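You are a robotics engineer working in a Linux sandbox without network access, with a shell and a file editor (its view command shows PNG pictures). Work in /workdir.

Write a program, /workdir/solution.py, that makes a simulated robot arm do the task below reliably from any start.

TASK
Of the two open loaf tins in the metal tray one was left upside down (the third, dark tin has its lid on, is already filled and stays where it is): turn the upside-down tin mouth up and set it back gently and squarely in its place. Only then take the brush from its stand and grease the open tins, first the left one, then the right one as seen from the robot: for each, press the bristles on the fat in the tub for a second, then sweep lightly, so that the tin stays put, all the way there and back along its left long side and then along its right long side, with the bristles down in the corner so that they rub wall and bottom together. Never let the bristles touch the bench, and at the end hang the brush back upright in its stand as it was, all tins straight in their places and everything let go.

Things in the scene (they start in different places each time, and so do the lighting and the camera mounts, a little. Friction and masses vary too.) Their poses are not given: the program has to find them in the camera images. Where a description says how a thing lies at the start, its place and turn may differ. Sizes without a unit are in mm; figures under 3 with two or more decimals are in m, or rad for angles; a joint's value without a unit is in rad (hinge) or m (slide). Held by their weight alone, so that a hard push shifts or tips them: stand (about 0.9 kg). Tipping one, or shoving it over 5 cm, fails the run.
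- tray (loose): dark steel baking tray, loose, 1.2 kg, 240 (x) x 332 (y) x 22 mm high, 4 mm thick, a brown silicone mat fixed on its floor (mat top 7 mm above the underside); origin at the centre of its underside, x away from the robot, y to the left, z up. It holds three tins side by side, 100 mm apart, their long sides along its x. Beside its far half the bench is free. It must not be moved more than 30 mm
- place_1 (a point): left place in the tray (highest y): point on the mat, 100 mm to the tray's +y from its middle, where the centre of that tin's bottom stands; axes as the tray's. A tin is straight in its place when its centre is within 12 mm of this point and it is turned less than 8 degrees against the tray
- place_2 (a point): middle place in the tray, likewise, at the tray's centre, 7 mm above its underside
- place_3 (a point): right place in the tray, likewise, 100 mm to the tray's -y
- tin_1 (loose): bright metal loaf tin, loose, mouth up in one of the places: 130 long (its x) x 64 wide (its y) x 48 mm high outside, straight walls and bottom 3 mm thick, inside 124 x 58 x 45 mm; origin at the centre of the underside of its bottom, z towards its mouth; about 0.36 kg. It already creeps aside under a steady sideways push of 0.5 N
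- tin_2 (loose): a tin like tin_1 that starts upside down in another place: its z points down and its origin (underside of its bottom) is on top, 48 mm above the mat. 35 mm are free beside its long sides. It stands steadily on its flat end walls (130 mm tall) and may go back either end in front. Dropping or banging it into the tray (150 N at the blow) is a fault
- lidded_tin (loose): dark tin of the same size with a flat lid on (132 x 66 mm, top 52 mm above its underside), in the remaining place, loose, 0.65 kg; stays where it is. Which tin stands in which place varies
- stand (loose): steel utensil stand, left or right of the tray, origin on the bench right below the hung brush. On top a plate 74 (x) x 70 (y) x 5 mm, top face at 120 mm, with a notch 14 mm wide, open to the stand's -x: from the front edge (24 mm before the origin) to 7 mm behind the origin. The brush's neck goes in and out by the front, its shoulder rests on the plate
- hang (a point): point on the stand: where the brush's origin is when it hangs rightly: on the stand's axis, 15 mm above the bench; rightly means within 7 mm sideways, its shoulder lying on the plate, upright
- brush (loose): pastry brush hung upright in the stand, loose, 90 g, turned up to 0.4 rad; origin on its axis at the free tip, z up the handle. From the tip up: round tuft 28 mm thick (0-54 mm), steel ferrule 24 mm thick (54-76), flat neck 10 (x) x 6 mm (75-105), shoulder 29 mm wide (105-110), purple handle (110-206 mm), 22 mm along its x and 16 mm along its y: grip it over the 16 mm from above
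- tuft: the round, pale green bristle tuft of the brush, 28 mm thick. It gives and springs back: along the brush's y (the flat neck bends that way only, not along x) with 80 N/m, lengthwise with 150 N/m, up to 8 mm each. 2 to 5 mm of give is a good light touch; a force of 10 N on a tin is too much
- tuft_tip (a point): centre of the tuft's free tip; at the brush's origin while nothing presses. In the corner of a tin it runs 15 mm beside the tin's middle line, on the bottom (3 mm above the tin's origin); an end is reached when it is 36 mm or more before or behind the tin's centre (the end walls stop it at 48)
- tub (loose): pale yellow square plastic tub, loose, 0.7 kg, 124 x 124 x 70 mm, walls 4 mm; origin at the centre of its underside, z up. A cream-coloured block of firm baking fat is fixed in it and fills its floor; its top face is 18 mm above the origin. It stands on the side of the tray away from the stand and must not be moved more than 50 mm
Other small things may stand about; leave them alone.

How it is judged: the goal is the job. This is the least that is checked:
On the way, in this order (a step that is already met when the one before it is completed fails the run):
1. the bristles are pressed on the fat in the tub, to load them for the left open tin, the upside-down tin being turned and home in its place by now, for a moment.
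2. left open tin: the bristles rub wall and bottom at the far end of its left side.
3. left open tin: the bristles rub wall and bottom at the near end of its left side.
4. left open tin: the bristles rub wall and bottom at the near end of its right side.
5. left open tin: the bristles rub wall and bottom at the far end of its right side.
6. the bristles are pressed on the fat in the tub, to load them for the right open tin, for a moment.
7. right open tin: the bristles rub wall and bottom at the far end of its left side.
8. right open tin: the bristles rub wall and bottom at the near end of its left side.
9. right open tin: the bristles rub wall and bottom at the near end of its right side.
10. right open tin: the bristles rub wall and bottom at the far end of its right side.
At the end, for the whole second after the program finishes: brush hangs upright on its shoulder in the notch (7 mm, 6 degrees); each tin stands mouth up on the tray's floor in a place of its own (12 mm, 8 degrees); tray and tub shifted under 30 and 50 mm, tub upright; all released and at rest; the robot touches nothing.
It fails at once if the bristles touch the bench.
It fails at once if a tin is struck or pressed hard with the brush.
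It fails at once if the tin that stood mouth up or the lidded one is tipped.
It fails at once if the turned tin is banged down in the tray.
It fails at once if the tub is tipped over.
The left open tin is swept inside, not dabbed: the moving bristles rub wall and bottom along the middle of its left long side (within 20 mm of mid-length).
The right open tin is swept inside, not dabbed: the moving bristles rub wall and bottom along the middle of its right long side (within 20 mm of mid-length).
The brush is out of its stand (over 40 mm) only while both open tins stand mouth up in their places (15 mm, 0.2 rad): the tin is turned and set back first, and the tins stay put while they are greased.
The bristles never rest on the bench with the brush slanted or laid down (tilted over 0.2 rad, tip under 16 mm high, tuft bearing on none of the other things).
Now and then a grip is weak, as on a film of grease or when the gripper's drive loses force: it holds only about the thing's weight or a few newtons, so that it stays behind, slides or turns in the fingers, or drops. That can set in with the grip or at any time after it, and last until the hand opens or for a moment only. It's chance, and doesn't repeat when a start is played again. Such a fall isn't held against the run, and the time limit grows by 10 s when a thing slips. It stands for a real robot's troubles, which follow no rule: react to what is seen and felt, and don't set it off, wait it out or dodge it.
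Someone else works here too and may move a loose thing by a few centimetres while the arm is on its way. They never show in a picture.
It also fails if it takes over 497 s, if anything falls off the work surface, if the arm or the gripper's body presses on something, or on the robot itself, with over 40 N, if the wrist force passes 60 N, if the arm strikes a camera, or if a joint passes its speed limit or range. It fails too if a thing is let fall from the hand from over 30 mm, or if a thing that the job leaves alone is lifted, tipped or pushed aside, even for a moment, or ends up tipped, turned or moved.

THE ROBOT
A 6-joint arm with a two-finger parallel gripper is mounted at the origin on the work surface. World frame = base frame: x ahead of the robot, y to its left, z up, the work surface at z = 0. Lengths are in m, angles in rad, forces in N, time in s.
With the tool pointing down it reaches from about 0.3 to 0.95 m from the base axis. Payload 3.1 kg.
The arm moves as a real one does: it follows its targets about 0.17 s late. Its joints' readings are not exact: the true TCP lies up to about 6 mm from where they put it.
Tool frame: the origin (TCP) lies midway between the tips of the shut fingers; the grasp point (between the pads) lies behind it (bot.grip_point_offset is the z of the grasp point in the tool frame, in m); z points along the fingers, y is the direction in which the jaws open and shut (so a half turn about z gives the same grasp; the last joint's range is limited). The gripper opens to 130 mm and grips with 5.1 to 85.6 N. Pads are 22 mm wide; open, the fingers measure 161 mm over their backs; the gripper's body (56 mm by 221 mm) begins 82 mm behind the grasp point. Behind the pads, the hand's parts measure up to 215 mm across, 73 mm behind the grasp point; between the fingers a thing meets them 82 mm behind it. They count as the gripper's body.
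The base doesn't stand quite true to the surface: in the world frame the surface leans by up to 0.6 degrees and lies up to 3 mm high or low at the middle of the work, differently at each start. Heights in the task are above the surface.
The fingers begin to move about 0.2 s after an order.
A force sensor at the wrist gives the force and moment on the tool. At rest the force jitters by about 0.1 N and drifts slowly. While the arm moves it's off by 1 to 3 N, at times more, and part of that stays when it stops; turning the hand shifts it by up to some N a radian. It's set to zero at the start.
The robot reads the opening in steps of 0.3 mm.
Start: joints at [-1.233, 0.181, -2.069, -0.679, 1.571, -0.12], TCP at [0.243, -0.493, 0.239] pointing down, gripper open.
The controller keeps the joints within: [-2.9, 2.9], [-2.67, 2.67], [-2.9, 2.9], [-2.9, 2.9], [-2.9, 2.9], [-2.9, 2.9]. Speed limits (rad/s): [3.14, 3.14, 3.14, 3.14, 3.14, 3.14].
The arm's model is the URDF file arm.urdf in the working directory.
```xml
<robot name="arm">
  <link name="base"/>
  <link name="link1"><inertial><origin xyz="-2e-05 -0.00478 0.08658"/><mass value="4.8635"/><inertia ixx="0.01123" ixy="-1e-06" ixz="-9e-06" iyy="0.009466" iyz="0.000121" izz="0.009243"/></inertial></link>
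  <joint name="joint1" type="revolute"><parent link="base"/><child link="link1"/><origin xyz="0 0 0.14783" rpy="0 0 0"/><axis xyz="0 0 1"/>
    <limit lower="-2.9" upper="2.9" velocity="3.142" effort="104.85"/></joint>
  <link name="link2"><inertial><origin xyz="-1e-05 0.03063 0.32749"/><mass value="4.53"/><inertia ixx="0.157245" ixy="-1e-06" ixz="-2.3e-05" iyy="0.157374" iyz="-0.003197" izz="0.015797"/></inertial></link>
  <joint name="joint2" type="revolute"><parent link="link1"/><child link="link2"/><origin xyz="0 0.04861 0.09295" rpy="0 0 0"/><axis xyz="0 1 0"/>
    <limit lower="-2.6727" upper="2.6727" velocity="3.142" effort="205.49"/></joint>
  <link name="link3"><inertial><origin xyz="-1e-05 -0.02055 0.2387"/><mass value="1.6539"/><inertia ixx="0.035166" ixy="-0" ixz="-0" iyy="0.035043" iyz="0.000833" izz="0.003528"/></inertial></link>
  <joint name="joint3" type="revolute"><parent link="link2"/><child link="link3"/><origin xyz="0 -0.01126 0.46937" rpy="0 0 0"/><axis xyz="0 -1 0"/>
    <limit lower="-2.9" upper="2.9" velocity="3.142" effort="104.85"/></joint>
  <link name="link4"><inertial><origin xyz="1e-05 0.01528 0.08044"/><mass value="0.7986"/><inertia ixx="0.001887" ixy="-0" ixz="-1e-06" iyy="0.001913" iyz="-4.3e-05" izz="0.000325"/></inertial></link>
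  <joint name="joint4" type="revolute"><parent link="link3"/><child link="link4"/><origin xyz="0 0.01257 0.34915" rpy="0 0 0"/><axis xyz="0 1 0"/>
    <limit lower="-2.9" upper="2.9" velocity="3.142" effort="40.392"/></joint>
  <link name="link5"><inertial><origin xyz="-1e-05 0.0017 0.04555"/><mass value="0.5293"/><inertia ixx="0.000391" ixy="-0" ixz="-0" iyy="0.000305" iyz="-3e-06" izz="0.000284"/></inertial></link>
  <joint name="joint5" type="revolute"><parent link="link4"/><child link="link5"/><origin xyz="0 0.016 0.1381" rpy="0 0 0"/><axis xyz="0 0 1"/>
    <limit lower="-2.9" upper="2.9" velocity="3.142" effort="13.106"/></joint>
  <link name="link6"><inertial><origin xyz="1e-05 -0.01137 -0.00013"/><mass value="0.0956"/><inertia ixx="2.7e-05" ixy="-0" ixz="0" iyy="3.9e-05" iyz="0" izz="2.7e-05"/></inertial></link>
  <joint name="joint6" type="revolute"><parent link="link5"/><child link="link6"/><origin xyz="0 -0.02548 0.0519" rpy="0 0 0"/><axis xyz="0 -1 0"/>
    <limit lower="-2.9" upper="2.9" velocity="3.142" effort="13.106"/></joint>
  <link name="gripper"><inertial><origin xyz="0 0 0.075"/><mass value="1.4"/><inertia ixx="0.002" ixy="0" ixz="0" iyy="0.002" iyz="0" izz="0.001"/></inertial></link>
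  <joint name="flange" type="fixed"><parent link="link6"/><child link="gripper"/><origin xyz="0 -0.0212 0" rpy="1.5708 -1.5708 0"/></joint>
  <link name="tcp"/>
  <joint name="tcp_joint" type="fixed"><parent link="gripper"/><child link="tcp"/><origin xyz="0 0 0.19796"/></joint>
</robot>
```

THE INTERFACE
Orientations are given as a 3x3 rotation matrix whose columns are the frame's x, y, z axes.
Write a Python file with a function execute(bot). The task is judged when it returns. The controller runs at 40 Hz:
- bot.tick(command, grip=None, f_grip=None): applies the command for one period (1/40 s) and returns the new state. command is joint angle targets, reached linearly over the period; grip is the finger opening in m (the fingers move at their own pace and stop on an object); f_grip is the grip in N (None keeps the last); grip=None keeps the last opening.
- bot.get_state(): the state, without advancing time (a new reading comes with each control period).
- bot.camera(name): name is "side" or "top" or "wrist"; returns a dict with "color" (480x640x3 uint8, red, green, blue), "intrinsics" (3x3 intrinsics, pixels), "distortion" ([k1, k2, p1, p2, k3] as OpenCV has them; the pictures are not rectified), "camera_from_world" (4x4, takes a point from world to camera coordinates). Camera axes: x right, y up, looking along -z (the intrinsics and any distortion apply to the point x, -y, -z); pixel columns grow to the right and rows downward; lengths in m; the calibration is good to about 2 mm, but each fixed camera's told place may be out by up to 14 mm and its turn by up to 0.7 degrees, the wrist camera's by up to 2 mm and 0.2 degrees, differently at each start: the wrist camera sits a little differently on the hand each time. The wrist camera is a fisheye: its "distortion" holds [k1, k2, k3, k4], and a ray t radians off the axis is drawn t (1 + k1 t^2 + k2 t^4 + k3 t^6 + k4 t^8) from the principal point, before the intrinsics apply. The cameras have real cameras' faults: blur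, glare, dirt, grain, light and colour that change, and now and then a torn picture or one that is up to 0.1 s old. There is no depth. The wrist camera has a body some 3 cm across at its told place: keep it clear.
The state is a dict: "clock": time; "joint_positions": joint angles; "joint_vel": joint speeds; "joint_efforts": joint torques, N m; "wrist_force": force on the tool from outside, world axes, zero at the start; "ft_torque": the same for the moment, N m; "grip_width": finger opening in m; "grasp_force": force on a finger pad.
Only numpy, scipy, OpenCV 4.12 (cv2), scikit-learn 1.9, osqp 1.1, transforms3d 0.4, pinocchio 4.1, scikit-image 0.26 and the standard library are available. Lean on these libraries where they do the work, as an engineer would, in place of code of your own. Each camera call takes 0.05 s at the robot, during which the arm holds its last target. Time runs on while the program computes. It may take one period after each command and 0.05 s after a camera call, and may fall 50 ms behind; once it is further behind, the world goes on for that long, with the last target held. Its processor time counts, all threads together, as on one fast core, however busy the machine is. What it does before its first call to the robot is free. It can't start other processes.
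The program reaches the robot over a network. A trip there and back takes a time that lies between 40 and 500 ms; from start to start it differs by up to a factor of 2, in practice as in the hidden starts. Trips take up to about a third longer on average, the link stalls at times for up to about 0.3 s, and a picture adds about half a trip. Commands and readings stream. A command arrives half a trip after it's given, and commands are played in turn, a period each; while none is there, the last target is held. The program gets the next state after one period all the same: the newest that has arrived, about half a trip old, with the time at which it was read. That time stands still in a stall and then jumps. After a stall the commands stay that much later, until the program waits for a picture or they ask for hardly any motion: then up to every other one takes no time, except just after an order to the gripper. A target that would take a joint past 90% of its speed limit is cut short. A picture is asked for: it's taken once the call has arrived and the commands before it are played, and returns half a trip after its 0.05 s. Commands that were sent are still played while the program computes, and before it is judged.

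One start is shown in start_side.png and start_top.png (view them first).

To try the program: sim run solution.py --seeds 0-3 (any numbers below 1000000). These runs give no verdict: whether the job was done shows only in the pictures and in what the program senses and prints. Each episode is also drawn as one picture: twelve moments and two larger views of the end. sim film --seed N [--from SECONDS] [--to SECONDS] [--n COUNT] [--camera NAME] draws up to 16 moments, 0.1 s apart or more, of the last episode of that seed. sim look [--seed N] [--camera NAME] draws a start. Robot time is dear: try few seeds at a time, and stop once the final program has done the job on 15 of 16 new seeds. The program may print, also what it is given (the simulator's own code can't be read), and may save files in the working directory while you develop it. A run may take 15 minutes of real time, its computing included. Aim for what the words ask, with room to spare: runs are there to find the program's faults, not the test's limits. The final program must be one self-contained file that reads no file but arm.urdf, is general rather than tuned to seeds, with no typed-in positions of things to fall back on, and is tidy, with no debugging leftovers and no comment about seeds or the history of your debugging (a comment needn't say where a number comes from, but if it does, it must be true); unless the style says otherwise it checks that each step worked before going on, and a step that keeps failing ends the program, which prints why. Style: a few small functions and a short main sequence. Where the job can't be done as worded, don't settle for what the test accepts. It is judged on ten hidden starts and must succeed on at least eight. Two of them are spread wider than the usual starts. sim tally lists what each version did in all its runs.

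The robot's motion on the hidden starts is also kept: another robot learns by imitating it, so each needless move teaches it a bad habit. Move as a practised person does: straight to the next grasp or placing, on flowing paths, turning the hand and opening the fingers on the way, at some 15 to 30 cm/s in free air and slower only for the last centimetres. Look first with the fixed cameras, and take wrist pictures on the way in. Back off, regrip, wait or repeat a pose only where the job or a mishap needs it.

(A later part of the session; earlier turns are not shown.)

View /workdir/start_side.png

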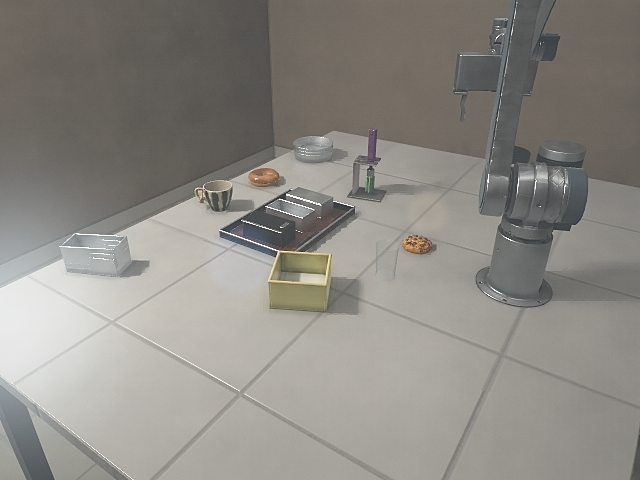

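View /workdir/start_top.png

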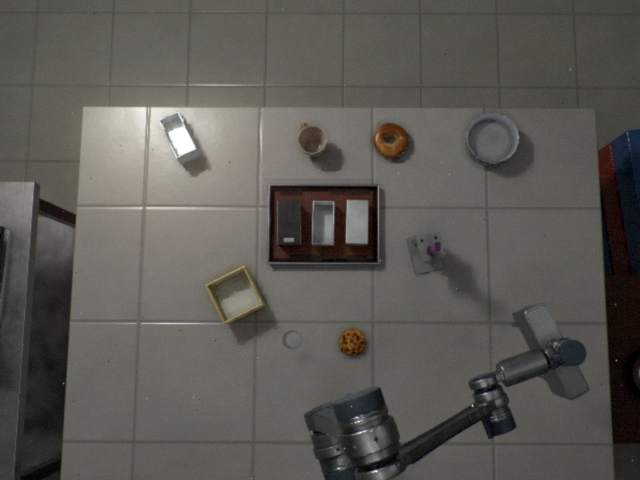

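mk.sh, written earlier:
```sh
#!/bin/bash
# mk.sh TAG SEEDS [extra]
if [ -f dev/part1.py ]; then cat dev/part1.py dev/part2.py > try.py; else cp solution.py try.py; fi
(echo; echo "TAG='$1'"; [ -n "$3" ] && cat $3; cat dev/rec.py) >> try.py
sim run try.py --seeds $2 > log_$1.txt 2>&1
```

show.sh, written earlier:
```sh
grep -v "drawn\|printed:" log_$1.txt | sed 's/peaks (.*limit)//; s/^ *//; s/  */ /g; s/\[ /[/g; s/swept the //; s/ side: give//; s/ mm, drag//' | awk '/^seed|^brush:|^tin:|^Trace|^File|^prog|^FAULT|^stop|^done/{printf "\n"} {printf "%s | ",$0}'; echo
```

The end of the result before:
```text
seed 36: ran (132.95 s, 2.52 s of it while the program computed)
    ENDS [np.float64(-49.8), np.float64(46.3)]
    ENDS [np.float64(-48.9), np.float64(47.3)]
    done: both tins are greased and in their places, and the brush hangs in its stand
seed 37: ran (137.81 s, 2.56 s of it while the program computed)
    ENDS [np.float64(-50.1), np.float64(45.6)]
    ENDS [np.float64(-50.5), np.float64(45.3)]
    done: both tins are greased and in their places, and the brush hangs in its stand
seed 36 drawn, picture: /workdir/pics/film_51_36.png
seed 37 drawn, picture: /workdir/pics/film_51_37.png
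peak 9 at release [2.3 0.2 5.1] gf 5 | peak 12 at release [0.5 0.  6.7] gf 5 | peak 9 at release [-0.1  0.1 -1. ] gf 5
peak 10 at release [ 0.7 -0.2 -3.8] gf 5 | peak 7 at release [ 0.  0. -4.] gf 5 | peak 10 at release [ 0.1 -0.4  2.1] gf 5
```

```bash
cd /workdir; sim run solution.py --seeds 100-107 > log_v1.txt 2>&1; sim run solution.py --seeds 108-115 > log_v2.txt 2>&1; bash show.sh v1; bash show.sh v2
```

```text

seed 100: ran (129.17 s, 2.2 s of it while the program computed) | : {'wrist_N': 14.3, 'joint_speed': 0.54} | 
brush: the fingers got no hold on it; gripping again | left 3.4 0.18 N | right 3.7 0.17 N | left 3.5 0.19 N | right 3.8 0.21 N | 
done: both tins are greased and in their places, and the brush hangs in its stand | 
seed 101: ran (115.19 s, 2.24 s of it while the program computed) | : {'wrist_N': 16.06, 'joint_speed': 0.64} | left 3.6 0.22 N | right 3.5 0.22 N | left 3.9 0.23 N | right 3.2 0.24 N | 
done: both tins are greased and in their places, and the brush hangs in its stand | 
seed 102: ran (115.97 s, 2.32 s of it while the program computed) | : {'wrist_N': 13.04, 'joint_speed': 0.55} | left 3.7 0.23 N | right 3.4 0.22 N | left 3.3 0.21 N | right 3.7 0.20 N | 
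done: both tins are greased and in their places, and the brush hangs in its stand | 
seed 103: ran (108.85 s, 2.18 s of it while the program computed) | : {'wrist_N': 14.59, 'joint_speed': 0.66} | left 3.5 0.19 N | right 3.3 0.19 N | left 3.4 0.20 N | right 3.7 0.20 N | 
done: both tins are greased and in their places, and the brush hangs in its stand | 
seed 104: ran (124.09 s, 2.34 s of it while the program computed) | : {'wrist_N': 11.61, 'joint_speed': 0.61} | 
brush: the fingers got no hold on it; gripping again | left 3.6 0.18 N | right 3.7 0.16 N | left 2.6 0.19 N | right 4.1 0.19 N | 
done: both tins are greased and in their places, and the brush hangs in its stand | 
seed 105: ran (130.78 s, 3.0 s of it while the program computed) | : {'wrist_N': 14.69, 'joint_speed': 0.58} | 
tin: it left the fingers; looking again | left 3.5 0.20 N | right 3.6 0.23 N | left 3.9 0.21 N | right 3.6 0.21 N | 
done: both tins are greased and in their places, and the brush hangs in its stand | 
seed 106: ran (114.83 s, 2.06 s of it while the program computed) | : {'wrist_N': 11.58, 'joint_speed': 0.66} | left 3.4 0.20 N | right 3.9 0.19 N | left 3.5 0.20 N | right 3.6 0.20 N | 
done: both tins are greased and in their places, and the brush hangs in its stand | 
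seed 107: ran (110.82 s, 2.23 s of it while the program computed) | : {'wrist_N': 10.39, 'joint_speed': 0.57} | left 4.0 0.19 N | right 3.2 0.19 N | left 3.8 0.22 N | right 3.8 0.22 N | 
done: both tins are greased and in their places, and the brush hangs in its stand | 8 run | 

seed 108: ran (111.69 s, 2.38 s of it while the program computed) | : {'wrist_N': 14.09, 'joint_speed': 0.66} | left 3.9 0.20 N | right 3.7 0.17 N | left 3.0 0.19 N | right 3.7 0.20 N | 
done: both tins are greased and in their places, and the brush hangs in its stand | 
seed 109: ran (107.7 s, 2.29 s of it while the program computed) | : {'wrist_N': 14.4, 'joint_speed': 0.56} | 
tin: it met the mat at the wrong height; looking again | left 3.5 0.22 N | right 3.9 0.24 N | left 3.7 0.17 N | right 3.5 0.20 N | 
done: both tins are greased and in their places, and the brush hangs in its stand | 
seed 110: ran (113.37 s, 2.41 s of it while the program computed) | : {'wrist_N': 10.28, 'joint_speed': 0.58} | left 3.7 0.18 N | right 3.5 0.18 N | left 4.0 0.22 N | right 3.5 0.22 N | 
done: both tins are greased and in their places, and the brush hangs in its stand | 
seed 111: ran (103.24 s, 2.37 s of it while the program computed) | : {'wrist_N': 10.68, 'joint_speed': 0.56} | left 3.7 0.21 N | right 3.6 0.22 N | left 3.7 0.22 N | right 3.6 0.24 N | 
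done: both tins are greased and in their places, and the brush hangs in its stand | 
seed 112: ran (109.89 s, 2.18 s of it while the program computed) | : {'wrist_N': 8.85, 'joint_speed': 0.56} | left 4.2 0.21 N | right 2.9 0.21 N | left 3.8 0.18 N | right 3.3 0.19 N | 
done: both tins are greased and in their places, and the brush hangs in its stand | 
seed 113: ran (110.6 s, 2.47 s of it while the program computed) | : {'wrist_N': 8.34, 'joint_speed': 0.55} | left 2.8 0.20 N | right 3.6 0.19 N | left 3.4 0.21 N | right 3.8 0.23 N | 
brush: it met the stand; backing out | 
brush: it met the stand; backing out | 
brush: it met the stand; backing out | 
stopped: the brush will not go into the notch | 
seed 114: ran (106.06 s, 2.19 s of it while the program computed) | : {'wrist_N': 8.96, 'joint_speed': 0.56} | left 3.6 0.18 N | right 3.6 0.19 N | left 3.7 0.19 N | right 3.5 0.20 N | 
done: both tins are greased and in their places, and the brush hangs in its stand | 
seed 115: ran (110.01 s, 2.01 s of it while the program computed) | : {'wrist_N': 11.57, 'joint_speed': 0.63} | left 3.6 0.18 N | right 3.4 0.19 N | left 3.9 0.20 N | right 3.6 0.20 N | 
done: both tins are greased and in their places, and the brush hangs in its stand | 8 run |
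```

```bash
cd /workdir && cat solution.py; sim tally; ls pics | tail -40
```

```bash
cd /workdir && bash show.sh v1; bash show.sh v2; cat mk.sh dev/instr.py dev/rec.py dev/tools.py
```

```text
"""Turn the upside-down loaf tin over, grease both open tins and hang the brush back.

The fixed cameras give rough places; the wrist camera refines each before the hand goes in.
The tin is turned in two quarter turns in its own lane, standing on its end in between.
The brush finds the fat, the bottoms and the walls by the moment at the wrist.

A pose is (x, y, z, yaw, tilt): a place, a turn about the vertical, then a turn about its own y.
For the hand, tilt 0 points down and a positive tilt points back at the robot.
"""
from collections import deque

import cv2
import numpy as np
import pinocchio as pin
from scipy.optimize import minimize

cv2.setNumThreads(1)

DT = 1 / 40
QUARTER = np.pi / 2
LENGTH, WIDTH, HEIGHT, WALL = 0.130, 0.064, 0.048, 0.003        # of a tin
MAT = 0.007                         # top of the mat above the tray's underside
FAT = 0.018                         # top of the fat above the tub's underside
HUNG = 0.015                        # tip of the hung brush above the bench


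class Failed(Exception):
    """The job cannot go on."""


class Mishap(Exception):
    """A step went wrong and is to be done again."""


# ---------------------------------------------------------------- poses

def pose(x=0., y=0., z=0., yaw=0., tilt=0.):
    return np.array([x, y, z, yaw, tilt])


def shifted(p, x=0., y=0., z=0., yaw=0., tilt=0.):
    """Pose p moved along its own level axes."""
    c, s = np.cos(p[3]), np.sin(p[3])
    return p + pose(c * x - s * y, s * x + c * y, z, yaw, tilt)


def relative(p, origin):
    """The shift that takes origin to p."""
    return shifted(pose(yaw=-origin[3]), *(p - origin)) + pose(yaw=origin[3])


def rotation(p):
    return pin.rpy.rpyToMatrix(0., p[4], p[3])


def placed(p, points):
    return points @ rotation(p).T + p[:3]


def backed_off(hand, distance):
    return hand + pose(*rotation(hand)[:, 2] * distance)


def place_of(tray, index):
    """Place 0, 1 or 2 from the left, on the mat."""
    return shifted(tray, y=0.1 * (1 - index), z=MAT)


def box(x, y, z):
    return np.stack(np.meshgrid(x, y, z), axis=-1).reshape(-1, 3)


# ---------------------------------------------------------------- edge models

def line(a, b, step=0.004):
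    """An edge, as rows of a point and a second point just further along."""
    a, b = np.array(a), np.array(b)
    length = np.linalg.norm(b - a)
    n = round(length / step)
    points = a + np.outer((np.arange(n) + 0.5) / n, b - a)
    return np.stack([points, points + 0.001 * (b - a) / length], axis=1)


def rectangle(half_x, half_y, z, y=0., step=0.004):
    corners = [(i * half_x, y + j * half_y, z) for i, j in ((1, 1), (1, -1), (-1, -1), (-1, 1))]
    return np.vstack([line(corners[i - 1], corners[i], step) for i in range(4)])


def ring(radius, z, n, x=0., y=0., half_angle=np.pi):
    angle = half_angle * ((2 * np.arange(n)[:, None] + 1) / n - 1) + [0, 0.02]
    return np.dstack([x + radius * np.cos(angle), y + radius * np.sin(angle), np.full((n, 2), z)])


TIN_TOP = rectangle(LENGTH / 2, WIDTH / 2, HEIGHT)
TIN_END = rectangle(HEIGHT / 2, WIDTH / 2, LENGTH, step=0.002)
TRAY = np.vstack([rectangle(0.120 - d, 0.166 - d, 0.022, step=0.01) for d in (0, 0.004)]
                 + [rectangle(LENGTH / 2, WIDTH / 2, MAT + HEIGHT, y, 0.01) for y in (-0.1, 0, 0.1)])
TUB = np.vstack([rectangle(half, half, 0.070, step=0.008) for half in (0.062, 0.058)])
STAND = np.vstack([line((0.050, -0.035, 0.120), (0.050, 0.035, 0.120), 0.003)]
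                  + [line((-0.024, y, 0.120), (0.050, y, 0.120), 0.003) for y in (-0.035, 0.035)]
                  + [ring(0.004, 0.120, 24, 0.036, y) for y in (-0.02, 0.02)]       # screws, then seams
                  + [line((0.016, y, 0.120), (0.050, y, 0.120)) for y in (-0.0085, -0.0055, 0.0055, 0.0085)])
HUNG_BRUSH = np.vstack([rectangle(0.011, 0.008, HUNG + 0.206, step=0.001), ring(0.014, HUNG + 0.110, 30)])
SHOULDER = ring(0.0128, 0.110, 15, x=-0.001, half_angle=1.7)[:, 0]
TUFT_ROOT = ring(0.013, 0.054, 15, half_angle=1.6)[:, 0]


# ---------------------------------------------------------------- pictures

CELL = 0.004                        # grid of the plan views


def blur(image, sigma):
    return cv2.GaussianBlur(image, (0, 0), sigma)


def edges_of(image):
    """The structure tensor (xx, xy, yy) of every pixel, averaged over the colours."""
    smooth = blur(image, 0.6)
    gx, gy = (np.atleast_3d(cv2.Sobel(smooth, -1, *order, scale=1 / 8)) for order in ((1, 0), (0, 1)))
    return np.dstack([np.einsum("ijk,ijk->ij", a, b) for a, b in ((gx, gx), (gx, gy), (gy, gy))]) / gx.shape[2]


class View:
    """A picture and its calibration."""

    def __init__(self, picture):
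        self.rgb = picture["color"].astype(np.float32)
        self.K, self.k = picture["intrinsics"], np.asarray(picture["distortion"])
        self.from_world = np.float32(np.diag([1, -1, -1, 1]) @ picture["camera_from_world"])[:3]
        self.free = np.ones(self.rgb.shape[:2], np.float32)
        self.edges = edges_of(np.log(self.rgb + 20))

    def pixels(self, points):
        turned = np.tensordot(self.from_world[:, :3], np.float32(points), (1, -1))
        x, y, z = (row + shift for row, shift in zip(turned, self.from_world[:, 3]))
        r = np.hypot(x, y) + 1e-9
        if len(self.k) == 4:
            t, radial = np.arctan2(r, z), self.k
        else:
            t, radial = np.minimum(r / z, 0.9), self.k[[0, 1, 4]]
        scale = t * np.polyval(np.float32([*radial[::-1], 1]), t * t) / r
        (fx, _, cx), (_, fy, cy) = self.K[:2].tolist()
        return np.stack([fx * scale * x + cx, fy * scale * y + cy], axis=-1)

    def hide(self, points):
        """Ignore what lies behind the hull of these points."""
        cv2.fillConvexPoly(self.free, cv2.convexHull(self.pixels(points).round().astype(np.int32)), 0)

    def sample(self, image, points):
        return cv2.remap(image, self.pixels(points), None, cv2.INTER_LINEAR)

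    def plan(self, xy, z):
        """Log red, green and blue of the places xy at height z, the prevailing colour taken for white."""
        rgb = np.log(self.sample(self.rgb, np.dstack([xy, np.full(xy.shape[:2], z)])) + 8)
        return cv2.split(rgb - np.median(rgb[::4, ::4], axis=(0, 1)))

    def greenness(self):
        """Positive on the tuft and negative on the handle, against the upper middle of the picture."""
        amount = cv2.transform(np.log(self.rgb + 8), np.array([[-0.5, 1, -0.5]]))
        return amount - np.median(amount[100:270:4, 150:490:4])


def yellow(r, g, b):
    return np.clip(np.minimum(r, g) - b - abs(r - g), 0, 0.4)


def purple(r, g, b):
    return np.clip(np.minimum(r, b) - g, 0, 0.4)


def grid(x0, x1, y0, y1, step=CELL):
    return np.dstack(np.meshgrid(np.arange(x0, x1, step), np.arange(y0, y1, step), indexing="ij"))


def peak(image, xy):
    i = np.unravel_index(image.argmax(), image.shape)
    return image[i], *xy[i]


def find_frame(image, xy, half_x, half_y, yaws, band=0.02):
    """The pose at which a rectangle's inner border stands out most from its surroundings."""
    n = int((np.hypot(half_x, half_y) + band) / CELL) + 2
    x, y = np.mgrid[-n:n + 1, -n:n + 1] * CELL
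    found = []
    for yaw in yaws:
        c, s = np.cos(yaw), np.sin(yaw)
        d = np.maximum(abs(c * x + s * y) - half_x, abs(c * y - s * x) - half_y)
        inside, outside = (d < 0) & (d > -band), (d > 0) & (d < band)
        kernel = np.float32(inside / inside.sum() - outside / outside.sum())
        found.append((*peak(cv2.filter2D(image, -1, kernel), xy), 0, yaw))
    return pose(*max(found)[1:])


def edge_support(view, edges, model, p, offsets=np.zeros((1, 3))):
    """How well (0 to 1) a model at pose p lies on edges of its own direction, for each offset."""
    points = placed(p, model)
    tx, ty = np.diff(view.pixels(points), axis=1)[:, 0].T
    xx, xy, yy = cv2.split(view.sample(edges, points[:, 0] + offsets[:, None]))
    along = (xx * tx * tx + 2 * xy * tx * ty + yy * ty * ty) / (tx * tx + ty * ty + 1e-9)
    strength = np.maximum(np.sqrt(abs(xx + yy - along)) - np.sqrt(abs(along)), 0)
    return (strength / (strength + 0.05)).mean(axis=1)


def fit(view, model, guess, reach, turn, rise=0., edges=None):
    """Lay a model on the picture's edges; returns its pose and its support.

    The search covers +-reach (one figure, or along and across), +-turn in yaw and about +-rise in height.
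    """
    def steps(span, size):
        return np.arange(-int(span / size), int(span / size) + 1) * size

    edges = (view.edges if edges is None else edges) * view.free[..., None]
    pixel = np.linalg.norm(view.from_world @ [*placed(guess, model[:, 0]).mean(axis=0), 1]) / view.K[0, 0]
    angle = pixel / np.hypot(*model[:, 0, :2].T).max()
    offsets = box(*(steps(span, 1.5 * pixel) for span in np.broadcast_to(reach, 2)), 0) @ rotation(guess).T
    soft, sparse = blur(edges, 0.8), model[::len(model) // 80 + 1]
    starts = []
    for yaw in steps(turn, 1.1 * angle):
        support = edge_support(view, soft, sparse, guess + pose(yaw=yaw), offsets)
        starts.append((support.max(), *offsets[support.argmax()], yaw))
    start = guess + pose(*max(starts)[1:])

    model = model[view.sample(view.free, placed(start, model)).min(axis=1) > 0.99]
    if len(model) < 8:
        return start, 0.
    unit = np.array([pixel, pixel, rise / 3, angle])

    def cost(u):
        return 0.001 * u[2] ** 2 - edge_support(view, edges, model, start + pose(*u * unit))[0]

    best = minimize(cost, np.zeros(4), method="Nelder-Mead", options=dict(
        initial_simplex=np.vstack([np.zeros(4), np.eye(4)]) - 0.2, xatol=0.03, fatol=1e-3, maxfev=160))
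    return start + pose(*best.x * unit), -best.fun


def fit_stand(view, guess, reach, turn):
    """Bright steel on a pale bench has faint edges, so they are strengthened."""
    return fit(view, STAND, guess, reach, turn, edges=4 * view.edges)


def is_open(view, tin):
    """A tin that is mouth up shows cross edges just inside both ends; its bottom shows none."""
    support = []
    for end in (-1, 1):
        edge = line((end * LENGTH / 2, -0.024, HEIGHT), (end * LENGTH / 2, 0.024, HEIGHT), 0.003)
        inwards = np.outer(-end * np.arange(0.006, 0.02, 0.001), rotation(tin)[:, 0])
        support.append(edge_support(view, 4 * view.edges, edge, tin, inwards).max())
    return np.mean(support) > 0.42


def top_face(view, tin):
    """Brightness and unevenness of the middle of a lying tin's top."""
    xy = grid(-0.054, 0.055, -0.022, 0.023, 0.002)
    points = placed(tin, np.dstack([xy, np.full(xy.shape[:2], HEIGHT)]))
    shade = blur(np.log(view.sample(view.rgb, points).mean(axis=2) + 8), 1).ravel()
    slope = np.column_stack([np.ones(len(shade)), xy.reshape(-1, 2)])
    return np.percentile(shade, 70), np.std(shade - slope @ np.linalg.lstsq(slope, shade)[0])


def survey(top, side):
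    """Rough poses of the tray, the tub and the stand, from the fixed cameras."""
    xy = grid(0.2, 0.9, -0.75, 0.75)
    tray = find_frame(-top.plan(xy, 0.02)[1], xy, 0.120, 0.166, np.arange(-0.6, 0.6, 0.05))
    tray = fit(top, TRAY, tray, 0.01, 0.05)[0]
    leftward = (xy - tray[:2]) @ rotation(tray)[:2, 1]
    tub = find_frame(yellow(*top.plan(xy, 0.06)) * (abs(leftward) > 0.1), xy, 0.066, 0.066, np.arange(-0.8, 0.8, 0.2))
    above, aside = (sum(purple(*view.plan(xy, z)) for z in (0.14, 0.17, 0.2)) for view in (top, side))
    handle = blur(above, 2) * (0.03 + blur(aside, 6)) + 0.02 * blur(aside, 2)
    handle *= (leftward * np.sign(relative(tub, tray)[1]) < -0.12) & (np.linalg.norm(xy - tray[:2], axis=2) > 0.21)
    return tray, tub, pose(*peak(handle, xy)[1:])


class Scene:
    """Where things were last seen. Tins are numbered by their places."""

    def __init__(self, bot):
        for _ in range(3):
            top, side = View(bot.camera("top")), View(bot.camera("side"))
            self.tray, self.tub, self.stand = survey(top, side)
            self.find_tins(top, range(3))
            brightness, unevenness = np.transpose([top_face(top, self.tins[i]) for i in range(3)])
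            self.open = [i for i in range(3) if i != brightness.argmin()]
            self.flattest_first = sorted(self.open, key=lambda i: unevenness[i])
            if brightness[self.open].min() > brightness.min() + 0.15:
                return
        raise Failed("cannot tell which tin is the dark one")

    def find_tins(self, view, indices):
        self.tins = {i: fit(view, TIN_TOP, place_of(self.tray, i), 0.02, 0.2)[0] for i in indices}

    def straight(self, index):
        off = relative(self.tins[index], place_of(self.tray, index))
        return np.hypot(*off[:2]) < 0.009 and abs(off[3]) < 0.09

    def obstacles(self):
        """Cylinders (pose, radius, height) round the stand's plate, the brush and the tub."""
        return [(shifted(self.stand, x=0.013), 0.05, 0.122), (self.stand, 0.018, 0.222), (self.tub, 0.085, 0.072)]


# ---------------------------------------------------------------- the arm

MODEL = pin.buildModelFromUrdf("arm.urdf")
DATA = MODEL.createData()
TCP = MODEL.getFrameId("tcp")
BLEND = np.hanning(21)[1:-1] / np.hanning(21).sum()
FAST, NEAR, CREEP = 0.25, 0.12, 0.004       # speeds in free air, next to things and into contact
SPIN, JOINT_SPEED = 1.0, 1.6
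LIGHTEST_GRIP = 5.1
OVER_BRUSH = 0.25                           # fingertips at this height clear the hung brush


def hand_frame(q):
    """Place and rotation of the fingertips, with z back along the fingers."""
    pin.framesForwardKinematics(MODEL, DATA, q)
    return DATA.oMf[TCP].translation, DATA.oMf[TCP].rotation * [1, -1, -1]


def hand_pose(q):
    place, turn = hand_frame(np.array(q))
    _, tilt, yaw = pin.rpy.matrixToRpy(turn)
    return pose(*place, yaw, tilt)


def joints_for(hand, q):
    """Inverse kinematics, starting from q; None if the pose is out of reach."""
    wanted = rotation(hand)
    for _ in range(25):
        place, turn = hand_frame(q)
        error = np.r_[hand[:3] - place, pin.log3(wanted @ turn.T)]
        if abs(error).max() < 1e-5:
            return q if abs(q).max() < 2.89 and q[2] < -0.15 else None
        step = np.linalg.solve(pin.computeFrameJacobian(MODEL, DATA, q, TCP, pin.LOCAL_WORLD_ALIGNED), error)
        q = q + step / max(1, 2 * abs(step).max())
    return None


class Arm:
    """Streams straight moves through a smoothing filter, so that each blends into the next."""

    def __init__(self, bot):
        self.bot, self.state = bot, bot.get_state()
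        self.q = np.array(self.state["joint_positions"])
        self.jump(self.actual)
        self.skew = self.q - self.joints(self.goal)     # the start's slight roll, faded out
        self.opening = self.squeeze = None
        self.held = None                                # width of the thing in the fingers
        self.wary = False                               # whether a weakening grip interrupts the move
        self.loads, self.pad_forces = deque(maxlen=20), deque(maxlen=5)

    @property
    def actual(self):
< truncated lines 353-645 >
...43       # the tip's run in a tin, from the tin's centre


def colour_spots(view):
    """Small purple and small green patches."""
    greenness = view.greenness()
    return [blur(amount, 0.7) - blur(amount, 3) for amount in (np.maximum(-greenness, 0), np.maximum(greenness, 0))]


class Brush:
    """The held brush, and how it sits in the fingers as the wrist camera sees it."""

    def __init__(self, arm):
        self.arm, self.pads = arm, -arm.bot.grip_point_offset
        self.slide = self.pitch = 0.    # down the handle and about the pads, since it was gripped
        self.doubt = 0.                 # a further slide, seen but too small to be sure of
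        self.fat_error = None           # how much higher than expected the tip met the fat
        self.bottom = None              # the height at which the tip met a tin's bottom
        self.rest = np.zeros(6)
        self.first_view, self.first_hand = arm.look(), arm.goal
        offsets = box(*[np.linspace(-0.005, 0.005, 41)] * 2, 0)
        points = placed(self.first_hand, SHOULDER - [0, 0, REACH] + offsets[:, None])
        match = self.first_view.sample(colour_spots(self.first_view)[0], points).sum(axis=1)
        self.offset = offsets[match.argmax()]

    def measure(self, view, tuft_hidden=False):
        """The least slide and pitch that put the purple shoulder and the green tuft where they show."""
        slides, pitches = np.arange(-0.02, 0.06, 0.001), np.zeros(1) if tuft_hidden else np.arange(-0.4, 0.4, 0.01)
        parts = list(zip(colour_spots(view), [SHOULDER] if tuft_hidden else [SHOULDER, TUFT_ROOT]))
        pivot = pose(*placed(self.first_hand, self.offset + [0, 0, self.pads]), self.first_hand[3])
        down = np.outer(REACH + self.pads + slides, [0, 0, 1])[:, None]
        match = np.array([sum(self.first_view.sample(spots, placed(shifted(pivot, tilt=pitch), part - down)).sum(axis=1)
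                              for spots, part in parts) for pitch in pitches])
        match = match / match.max() - 1.5 * abs(slides) - 0.3 * abs(pitches)[:, None]
        i, j = np.unravel_index(match.argmax(), match.shape)
        return slides[j], pitches[i]

    def slipped(self, view):
        """Tells whether the brush has moved in the fingers, and takes note of it."""
        slide, pitch = self.measure(view)
        moved = abs(slide - self.slide) > 0.0085 or abs(pitch - self.pitch) > 0.035
        if moved:
            self.slide, self.pitch = slide, pitch
        self.doubt = max(slide - self.slide - 0.002, 0)
        return moved

    def hand_for(self, tip):
        pivot = shifted(tip, *-self.offset[:2], REACH + self.pads + self.slide, tilt=-self.pitch)
        return backed_off(pivot, -self.pads)

    def tip(self, hand):
        """Where the unbent tuft's tip is for a pose of the hand."""
        return pose(*shifted(backed_off(hand, self.pads), *self.offset[:2], -REACH - self.pads - self.slide)[:4])

    def move(self, tip, speed=FAST):
        self.arm.move(self.hand_for(tip), speed)

    def rise(self):
        tip = self.tip(self.arm.goal)
        self.move(pose(*tip[:2], max(tip[2], CARRY), tip[3]), 0.2)

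    def rub(self, periods):
        """Level force on the tuft, along the brush's x and y, from the moment at the wrist."""
        mx, my, _ = (self.arm.load(periods) - self.rest)[3:] @ rotation(self.arm.goal)
        return np.array([-my, mx]) / LEVER

    def look_from(self, scene, tip, name, find):
        """Carry the brush to a place, find a thing from there and zero the sensor; also tells of a slip."""
        travel(self.arm, scene, self.hand_for(tip))
        view, found = self.arm.sight(name, find)
        slipped = self.slipped(view)
        self.arm.wait(0.25)
        self.rest = self.arm.load(8)
        return found, slipped


def touch_down(brush, surface, margin):
    """Slant down towards the robot until the tuft drags; returns the tip's pose at the surface."""
    arm, start = brush.arm, shifted(surface, z=margin + brush.doubt)
    brush.move(shifted(start, z=0.012), 0.15)
    brush.move(start, 0.04)
    trail = []
    for _ in arm.feeling(brush.hand_for(shifted(start, x=-0.042, z=-0.021)), 0.009):
        height = brush.tip(arm.actual)[2]
        if height > start[2] + 0.001:
            continue
        trail.append((height, brush.rub(1)[0]))
        heights, drags = np.transpose(trail)
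        earlier = drags[heights > height + 0.002]
        free, threshold = (np.median(earlier), 0.075) if len(earlier) > 10 else (0., 0.13)
        drag = np.median(drags[-7:]) - free
        if len(trail) >= 7 and drag > threshold:
            arm.stop()
            return pose(*brush.tip(arm.goal)[:2], heights[-4] + drag / DRAG_PER_GIVE, surface[3])
    raise Mishap("the bristles met nothing")


def find_tub(brush, scene):
    over = shifted(pose(*scene.tub[:2], CARRY - 0.015, scene.tray[3]), x=-0.04)
    scene.tub, slipped = brush.look_from(scene, over, "tub", lambda view: fit(view, TUB, scene.tub, 0.07, 0.8))
    if slipped:
        raise Mishap("it has moved in the fingers")


def load_brush(brush, scene):
    """Press the bristles on the fat for a second."""
    fat = shifted(pose(*scene.tub[:3], scene.tray[3]), x=0.015, z=FAT)
    error, margin = (0., 0.009) if brush.fat_error is None else (brush.fat_error, 0.004)
    brush.move(shifted(fat, x=-0.015, z=0.07))
    felt = touch_down(brush, shifted(fat, z=error), margin)
    brush.fat_error = felt[2] - fat[2]
    brush.move(shifted(felt, z=-0.0045), 0.01)
    brush.arm.wait(1.3)
    brush.rise()


def sweep_side(brush, bottom, side):
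    """From the near corner to the far one and back, following the wall by the tuft's give."""
    arm, wall = brush.arm, CORNER

    def at(x):
        return shifted(bottom, x=x, y=side * (wall + GIVE), z=-GIVE)

    def feel(periods):
        drag, push = brush.rub(periods)
        give = -side * push / PUSH_PER_GIVE
        across = side * relative(brush.tip(arm.actual), bottom)[1]
        return drag, give, np.clip(across - give, CORNER - 0.006, CORNER + 0.006)

    for _ in range(3):
        brush.move(at(-STROKE), 0.05)
        arm.settle()
        _, give, wall = feel(4)
        if abs(give - GIVE) < 0.0012:
            break
    record = []
    for end in (STROKE, -STROKE):
        for x in np.r_[np.linspace(-end, end, 56), np.full(12, end)]:
            drag, give, felt = feel(3)
            record.append((drag, give))
            wall += 0.03 * (felt - wall)
            arm.goal = brush.hand_for(at(x))
            arm.tick()
    drags, gives = np.transpose(record)
    drag = np.ptp(np.percentile(drags, [20, 80])) / 2
    if np.percentile(gives, 10) < 0.001 or drag < 0.11:
        raise Mishap("the bristles did not rub wall and bottom all along")
    print(f"swept the {'left' if side > 0 else 'right'} side: give {1000 * np.median(gives):.1f} mm, drag {drag:.2f} N")


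def sweep_tin(brush, scene, index):
    last = scene.tins[index]
    tin, slipped = brush.look_from(scene, shifted(last, x=-0.045, z=CARRY - 0.03), "tin",
                                   lambda view: fit(view, TIN_TOP, last, 0.04, 0.15))
    if slipped:
        raise Mishap("it has moved in the fingers")
    scene.tins[index] = tin
    bottom = shifted(tin, z=WALL + brush.fat_error / 2)     # the tray lies between the stand and the tub
    if brush.bottom is not None:
        bottom[2] = brush.bottom
    brush.move(shifted(bottom, x=-0.015, z=0.06))
    bottom[2] = brush.bottom = touch_down(brush, bottom, 0.006)[2]
    for side in (1, -1):
        sweep_side(brush, bottom, side)
    brush.move(shifted(bottom, x=-STROKE + 0.010, y=-0.006, z=0.008), 0.06)
    brush.rise()


def find_brush(arm, scene):
    """Look down on the stand; returns the pose of the brush hanging in it."""
    def handle_spot(view):
        view.hide(placed(scene.tray, box([-0.13, 0, 0.13], [-0.176, 0, 0.176], [0, 0.06])))
        xy = grid(-0.09, 0.09, -0.12, 0.12, 0.002) + scene.stand[:2]
        points = np.dstack([xy, np.full(xy.shape[:2], scene.stand[2] + 0.2)])
        return peak(blur(view.sample(-view.greenness() * view.free, points), 3), xy)

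    def find(view):
        found = fit_stand(view, pose(*handle_spot(view)[1:], scene.stand[2]), 0.03, 0.7)
        return found if found[1] > 0.45 else max(found, fit_stand(view, scene.stand, 0.07, 0.7), key=lambda f: f[1])

    travel(arm, scene, shifted(scene.stand, x=-0.06, z=OVER_BRUSH - 0.005))
    view, scene.stand = arm.sight("stand with the brush", find)
    outline = edges_of(0.8 * view.greenness() / max(handle_spot(view)[0], 0.05))
    handle, support = fit(view, HUNG_BRUSH, scene.stand, 0.012, 0.7, edges=outline)
    if support < 0.4:
        raise Failed("the brush is not in its stand")
    return handle


def take_brush(arm, scene, handle):
    """Lift the brush off the plate and, if it has come along, draw it out of the notch; else None."""
    hand = shifted(handle, z=HUNG + REACH)
    arm.reach_for(hand, 0.08)
    if arm.grasp(0.016, BRUSH_GRIP):
        brush = Brush(arm)
        brush.move(shifted(scene.stand, x=-SHORT, z=HUNG + LIFT), 0.05)
        if brush.measure(arm.look(), tuft_hidden=True)[0] < LIFT / 2 and not arm.weak:
            brush.move(shifted(scene.stand, x=-0.05, z=HUNG + LIFT), 0.1)
            brush.move(shifted(scene.stand, x=-0.058, z=CARRY + 0.005), 0.2)
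            return brush
        arm.lower_until_touch(hand[2] - 0.002)
    print("brush: the fingers got no hold on it; gripping again")
    let_brush_go(arm)
    return None


def let_brush_go(arm):
    arm.release(BRUSH_OPENING)
    arm.move(backed_off(arm.goal, 0.085), 0.15)


def hang_brush(brush, scene, yaw):
    """Slide the neck into the notch and lower the shoulder on the plate; tells whether the grip had held."""
    arm, held = brush.arm, True
    arm.wary = False
    for _ in range(3):
        brush.rise()
        scene.stand, slipped = brush.look_from(scene, shifted(scene.stand, x=-0.06, z=CARRY), "stand",
                                               lambda view: fit_stand(view, scene.stand, 0.06, 0.4))
        held = held and not slipped
        inside = shifted(scene.stand, x=-SHORT, z=HUNG + LIFT + brush.doubt)
        brush.move(shifted(scene.stand, x=-0.06, z=CARRY - 0.02))
        brush.move(shifted(inside, x=-0.053), 0.2)
        brush.move(shifted(inside, x=-0.033), 0.06)
        blocked = any(brush.rub(5)[0] < -1.1 and relative(brush.tip(arm.actual), inside)[0] < -0.006
                      for _ in arm.feeling(brush.hand_for(inside), 0.05))
        if not blocked:
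            brush.move(shifted(inside, z=0.004 - LIFT, yaw=yaw), 0.03)
            arm.lower_until_touch(arm.goal[2] - 0.016)
            let_brush_go(arm)
            return held
        print("brush: it met the stand; backing out")
        brush.move(shifted(inside, x=-0.053), 0.1)
    raise Failed("the brush will not go into the notch")


def use_brush(brush, scene, todo, yaw):
    """Grease the tins to do, as far as the grip allows, and hang the brush up; returns those still to do.

    A tin counts as greased once the next picture shows the brush as it was gripped.
    """
    swept, brush.arm.wary = [], True
    try:
        for index in list(todo):
            find_tub(brush, scene)
            todo = [i for i in todo if i not in swept]
            load_brush(brush, scene)
            sweep_tin(brush, scene, index)
            swept.append(index)
    except Mishap as why:
        if not brush.arm.held:
            raise
        print(f"brush: {why}; hanging it up to grip it afresh")
        swept = []
    held = hang_brush(brush, scene, yaw)
    return [i for i in todo if not (held and i in swept)]


def grease_tins(arm, scene):
    arm.opening = BRUSH_OPENING
    handle = find_brush(arm, scene)
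    yaw, todo = relative(handle, scene.stand)[3], scene.open
    for _ in range(5):
        try:
            brush = take_brush(arm, scene, handle)
            todo = use_brush(brush, scene, todo, yaw) if brush else todo
        except Mishap:
            raise Failed("the brush has fallen from the fingers")
        handle = find_brush(arm, scene)
        if not todo and np.hypot(*relative(handle, scene.stand)[:2]) < 0.006:
            return
    raise Failed("the brush keeps slipping")


def check_tins(arm, scene):
    """A last look from above; a tin that has been shifted is put back."""
    top = View(arm.bot.camera("top"))
    scene.tray = fit(top, TRAY, scene.tray, 0.05, 0.1)[0]
    scene.find_tins(top, scene.open)
    straighten_tins(arm, scene)


def execute(bot):
    try:
        scene, arm = Scene(bot), Arm(bot)
        turn_tin(arm, scene)
        grease_tins(arm, scene)
        check_tins(arm, scene)
        print("done: both tins are greased and in their places, and the brush hangs in its stand")
    except Failed as why:
        print(f"stopped: {why}")
versions 1-1: 1 runs
version 2, try.py: 1 runs, on seeds 1; peak wrist force 17 N, highest fall 0 mm, largest shift of a thing to be left alone 0 mm
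version 3, try.py: 4 runs, on seeds 2-5; peak wrist force 20 N, highest fall 0 mm, largest shift of a thing to be left alone 0 mm
version 4, try.py: 8 runs, on seeds 5-12; peak wrist force 30 N, highest fall 0 mm, largest shift of a thing to be left alone 0 mm
version 5, try.py: 10 runs, on seeds 13-22; peak wrist force 14 N, highest fall 13 mm, largest shift of a thing to be left alone 0 mm
version 6, try.py: 1 runs, on seeds 23; peak wrist force 11 N, highest fall 12 mm, largest shift of a thing to be left alone 0 mm
version 7, try.py: 1 runs, on seeds 24; peak wrist force 11 N, highest fall 20 mm, largest shift of a thing to be left alone 0 mm
version 8, try.py: 1 runs, on seeds 25; peak wrist force 14 N, highest fall 0 mm, largest shift of a thing to be left alone 0 mm
version 9, try.py: 10 runs, on seeds 26-35; peak wrist force 2 N, highest fall 0 mm, largest shift of a thing to be left alone 0 mm
version 10, try.py: 6 runs, on seeds 26-31; peak wrist force 17 N, highest fall 11 mm, largest shift of a thing to be left alone 0 mm
version 11, try.py: 6 runs, on seeds 26,31-35; peak wrist force 14 N, highest fall 0 mm, largest shift of a thing to be left alone 0 mm
version 12, try.py: 2 runs, on seeds 36-37; peak wrist force 12 N, highest fall 0 mm, largest shift of a thing to be left alone 0 mm
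version 13, solution.py as it stands: 16 runs, on seeds 100-115; peak wrist force 16 N, highest fall 0 mm, largest shift of a thing to be left alone 0 mm
film_59_107.png
film_67_108.png
film_67_109.png
film_67_110.png
film_67_111.png
film_67_112.png
film_67_113.png
film_67_114.png
film_67_115.png
film_6_2.png
film_6_3.png
film_6_4.png
film_6_5.png
look_10.png
look_11.png
look_12.png
look_13.png
look_14.png
look_15.png
look_16.png
look_17.png
look_18.png
look_19.png
look_20.png
look_21.png
look_22.png
look_23.png
look_24.png
look_25.png
look_26.png
look_27.png
look_28.png
look_29.png
look_30.png
look_7.png
look_8.png
look_9.png
part_0_20.png
part_1_31.png
part_2_31.png
```

```text

seed 100: ran (129.17 s, 2.2 s of it while the program computed) | : {'wrist_N': 14.3, 'joint_speed': 0.54} | 
brush: the fingers got no hold on it; gripping again | left 3.4 0.18 N | right 3.7 0.17 N | left 3.5 0.19 N | right 3.8 0.21 N | 
done: both tins are greased and in their places, and the brush hangs in its stand | 
seed 101: ran (115.19 s, 2.24 s of it while the program computed) | : {'wrist_N': 16.06, 'joint_speed': 0.64} | left 3.6 0.22 N | right 3.5 0.22 N | left 3.9 0.23 N | right 3.2 0.24 N | 
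done: both tins are greased and in their places, and the brush hangs in its stand | 
seed 102: ran (115.97 s, 2.32 s of it while the program computed) | : {'wrist_N': 13.04, 'joint_speed': 0.55} | left 3.7 0.23 N | right 3.4 0.22 N | left 3.3 0.21 N | right 3.7 0.20 N | 
done: both tins are greased and in their places, and the brush hangs in its stand | 
seed 103: ran (108.85 s, 2.18 s of it while the program computed) | : {'wrist_N': 14.59, 'joint_speed': 0.66} | left 3.5 0.19 N | right 3.3 0.19 N | left 3.4 0.20 N | right 3.7 0.20 N | 
done: both tins are greased and in their places, and the brush hangs in its stand | 
seed 104: ran (124.09 s, 2.34 s of it while the program computed) | : {'wrist_N': 11.61, 'joint_speed': 0.61} | 
brush: the fingers got no hold on it; gripping again | left 3.6 0.18 N | right 3.7 0.16 N | left 2.6 0.19 N | right 4.1 0.19 N | 
done: both tins are greased and in their places, and the brush hangs in its stand | 
seed 105: ran (130.78 s, 3.0 s of it while the program computed) | : {'wrist_N': 14.69, 'joint_speed': 0.58} | 
tin: it left the fingers; looking again | left 3.5 0.20 N | right 3.6 0.23 N | left 3.9 0.21 N | right 3.6 0.21 N | 
done: both tins are greased and in their places, and the brush hangs in its stand | 
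seed 106: ran (114.83 s, 2.06 s of it while the program computed) | : {'wrist_N': 11.58, 'joint_speed': 0.66} | left 3.4 0.20 N | right 3.9 0.19 N | left 3.5 0.20 N | right 3.6 0.20 N | 
done: both tins are greased and in their places, and the brush hangs in its stand | 
seed 107: ran (110.82 s, 2.23 s of it while the program computed) | : {'wrist_N': 10.39, 'joint_speed': 0.57} | left 4.0 0.19 N | right 3.2 0.19 N | left 3.8 0.22 N | right 3.8 0.22 N | 
done: both tins are greased and in their places, and the brush hangs in its stand | 8 run | 

seed 108: ran (111.69 s, 2.38 s of it while the program computed) | : {'wrist_N': 14.09, 'joint_speed': 0.66} | left 3.9 0.20 N | right 3.7 0.17 N | left 3.0 0.19 N | right 3.7 0.20 N | 
done: both tins are greased and in their places, and the brush hangs in its stand | 
seed 109: ran (107.7 s, 2.29 s of it while the program computed) | : {'wrist_N': 14.4, 'joint_speed': 0.56} | 
tin: it met the mat at the wrong height; looking again | left 3.5 0.22 N | right 3.9 0.24 N | left 3.7 0.17 N | right 3.5 0.20 N | 
done: both tins are greased and in their places, and the brush hangs in its stand | 
seed 110: ran (113.37 s, 2.41 s of it while the program computed) | : {'wrist_N': 10.28, 'joint_speed': 0.58} | left 3.7 0.18 N | right 3.5 0.18 N | left 4.0 0.22 N | right 3.5 0.22 N | 
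done: both tins are greased and in their places, and the brush hangs in its stand | 
seed 111: ran (103.24 s, 2.37 s of it while the program computed) | : {'wrist_N': 10.68, 'joint_speed': 0.56} | left 3.7 0.21 N | right 3.6 0.22 N | left 3.7 0.22 N | right 3.6 0.24 N | 
done: both tins are greased and in their places, and the brush hangs in its stand | 
seed 112: ran (109.89 s, 2.18 s of it while the program computed) | : {'wrist_N': 8.85, 'joint_speed': 0.56} | left 4.2 0.21 N | right 2.9 0.21 N | left 3.8 0.18 N | right 3.3 0.19 N | 
done: both tins are greased and in their places, and the brush hangs in its stand | 
seed 113: ran (110.6 s, 2.47 s of it while the program computed) | : {'wrist_N': 8.34, 'joint_speed': 0.55} | left 2.8 0.20 N | right 3.6 0.19 N | left 3.4 0.21 N | right 3.8 0.23 N | 
brush: it met the stand; backing out | 
brush: it met the stand; backing out | 
brush: it met the stand; backing out | 
stopped: the brush will not go into the notch | 
seed 114: ran (106.06 s, 2.19 s of it while the program computed) | : {'wrist_N': 8.96, 'joint_speed': 0.56} | left 3.6 0.18 N | right 3.6 0.19 N | left 3.7 0.19 N | right 3.5 0.20 N | 
done: both tins are greased and in their places, and the brush hangs in its stand | 
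seed 115: ran (110.01 s, 2.01 s of it while the program computed) | : {'wrist_N': 11.57, 'joint_speed': 0.63} | left 3.6 0.18 N | right 3.4 0.19 N | left 3.9 0.20 N | right 3.6 0.20 N | 
done: both tins are greased and in their places, and the brush hangs in its stand | 8 run | 
#!/bin/bash
# mk.sh TAG SEEDS [extra]
if [ -f dev/part1.py ]; then cat dev/part1.py dev/part2.py > try.py; else cp solution.py try.py; fi
(echo; echo "TAG='$1'"; [ -n "$3" ] && cat $3; cat dev/rec.py) >> try.py
sim run try.py --seeds $2 > log_$1.txt 2>&1
np.set_printoptions(precision=4,suppress=True)
_A=[]
_oi=Arm.__init__
def _i(s,b): _A.append(s); _oi(s,b)
Arm.__init__=_i
_T=lambda: f"{_A[0].state['clock']:.1f}" if _A else '0.0'
_of=fit; _N={id(TRAY):'tray',id(TUB):'tub',id(STAND):'stand',id(HUNG_BRUSH):'hdl',id(TIN_END):'end',id(TIN_TOP):'tin'}
def fit(v,m,g,reach,*a,**k):
    p,q=_of(v,m,g,reach,*a,**k)
    if _A and (m is not TIN_TOP or np.max(reach)>.03 or len(v.k)==5): print(_N[id(m)],(relative(p,g)[[0,1,2,3]]*[1e3,1e3,1e3,100]).round().astype(int),round(q,2))
    return p,q
_om=Brush.measure
def _m(s,*a,**k):
    r=_om(s,*a,**k); print(f'h{r[0]*1e3:.0f}/{r[1]*100:.0f}'); return r
Brush.measure=_m
_ol=Arm.lower_until_touch
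def _l(s,*a):
    z=s.goal[2]; r=_ol(s,*a); print(_T(),'low',r,round((z-s.goal[2])*1e3,1)); return r
Arm.lower_until_touch=_l
_ot=touch_down
def touch_down(b,s,m):
    r=_ot(b,s,m); print(_T(),'touch',round((r[2]-s[2])*1e3,1)); return r
_op=plan_turn
def plan_turn(a,sc,s,e):
    r=_op(a,sc,s,e); print('plan',s[:2].round(2),relative(r[0],e)[0].round(3),np.degrees(r[1:])); return r
_on=inspect_tin
def inspect_tin(*a):
    r=_on(*a); print(_T(),r); return r


import pickle, os, sys as _sys, traceback
_execute = execute
class _Rec:
    def __init__(s, bot): s.bot, s.log, s.pics, s.grip_point_offset = bot, [], [], bot.grip_point_offset
    def get_state(s): return s.bot.get_state()
    def _who(s):
        f, names = _sys._getframe(2), []
        while f and f.f_code.co_name != 'execute': names.append(f.f_code.co_name); f = f.f_back
        return '/'.join(n for n in names[::-1] if n not in ('tick', 'glide'))
    def tick(s, q, grip=None, f_grip=None):
        st = s.bot.tick(q, grip=grip, f_grip=f_grip); s.log.append((np.array(q), grip, st, s._who())); return st
    def camera(s, n):
        p = s.bot.camera(n); s.pics.append((n, p, len(s.log), s._who())); return p
def execute(bot):
    r = _Rec(bot)
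    try: _execute(r)
    except Exception: print(traceback.format_exc()[-400:])
    tag = '%08x' % (int(r.pics[0][1]['camera_from_world'][:3, 3].sum() * 1e7) & 0xffffffff)
    name = f'data/{TAG}_{tag}.pk'; pickle.dump((r.log, r.pics), open(name, 'wb')); print(name)
import sys,pickle,glob,numpy as np,cv2
np.set_printoptions(precision=4,suppress=True,linewidth=170)
def load(n): return pickle.load(open(n,'rb'))
def sheet(pics,name='m.png',crop=(200,130,240,180),cols=5,scale=1.6):
    x,y,w,h=crop; T=[]
    for i,p in enumerate(pics):
        im=cv2.resize(p[1]['color'][y:y+h,x:x+w,::-1],None,fx=scale,fy=scale,interpolation=cv2.INTER_CUBIC)
        cv2.putText(im,f'{i}',(3,14),0,.5,(0,255,255)); T.append(im)
    while len(T)%cols: T.append(T[0]*0)
    cv2.imwrite(name,np.vstack([np.hstack(T[i:i+cols]) for i in range(0,len(T),cols)]))
def plot(t,rows,name='p.png',W=1800,H=150,dt=2):
    im=np.full((H*len(rows),W,3),255,np.uint8); X=((t-t[0])/(t[-1]-t[0])*(W-1))
    for k in np.arange(np.ceil(t[0]/dt)*dt,t[-1],dt):
        x=int(np.interp(k,t,X)); im[:,x]=220; cv2.putText(im,f'{k:.0f}',(x,H*len(rows)-3),0,.35,(0,0,0))
    for r,(lab,ys,step,*lim) in enumerate(rows):
        ys=np.atleast_2d(ys); lo,hi=lim if lim else (ys.min(),ys.max()+1e-9); Y=lambda v:(r+1)*H-4-(np.clip(v,lo,hi)-lo)/(hi-lo)*(H-8)
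        for g in np.arange(np.ceil(lo/step)*step,hi,step): im[int(Y(g))]=225; cv2.putText(im,f'{g:.3g}',(W-45,int(Y(g))),0,.33,(0,0,0))
        for y,c in zip(ys,[(200,0,0),(0,0,220),(0,140,0)]): cv2.polylines(im,[np.c_[X,Y(y)].astype(np.int32)],False,c,1,cv2.LINE_AA)
        cv2.putText(im,lab,(3,r*H+14),0,.5,(0,0,0)); im[r*H]=0
    cv2.imwrite(name,im)
def series(log,pose_fn):
    t=np.array([l[2]['clock'] for l in log]); P=np.array([pose_fn(np.array(l[2]['joint_positions'])) for l in log])
    F=np.array([np.r_[l[2]['wrist_force'],l[2]['ft_torque']] for l in log]); return t,P,F
```

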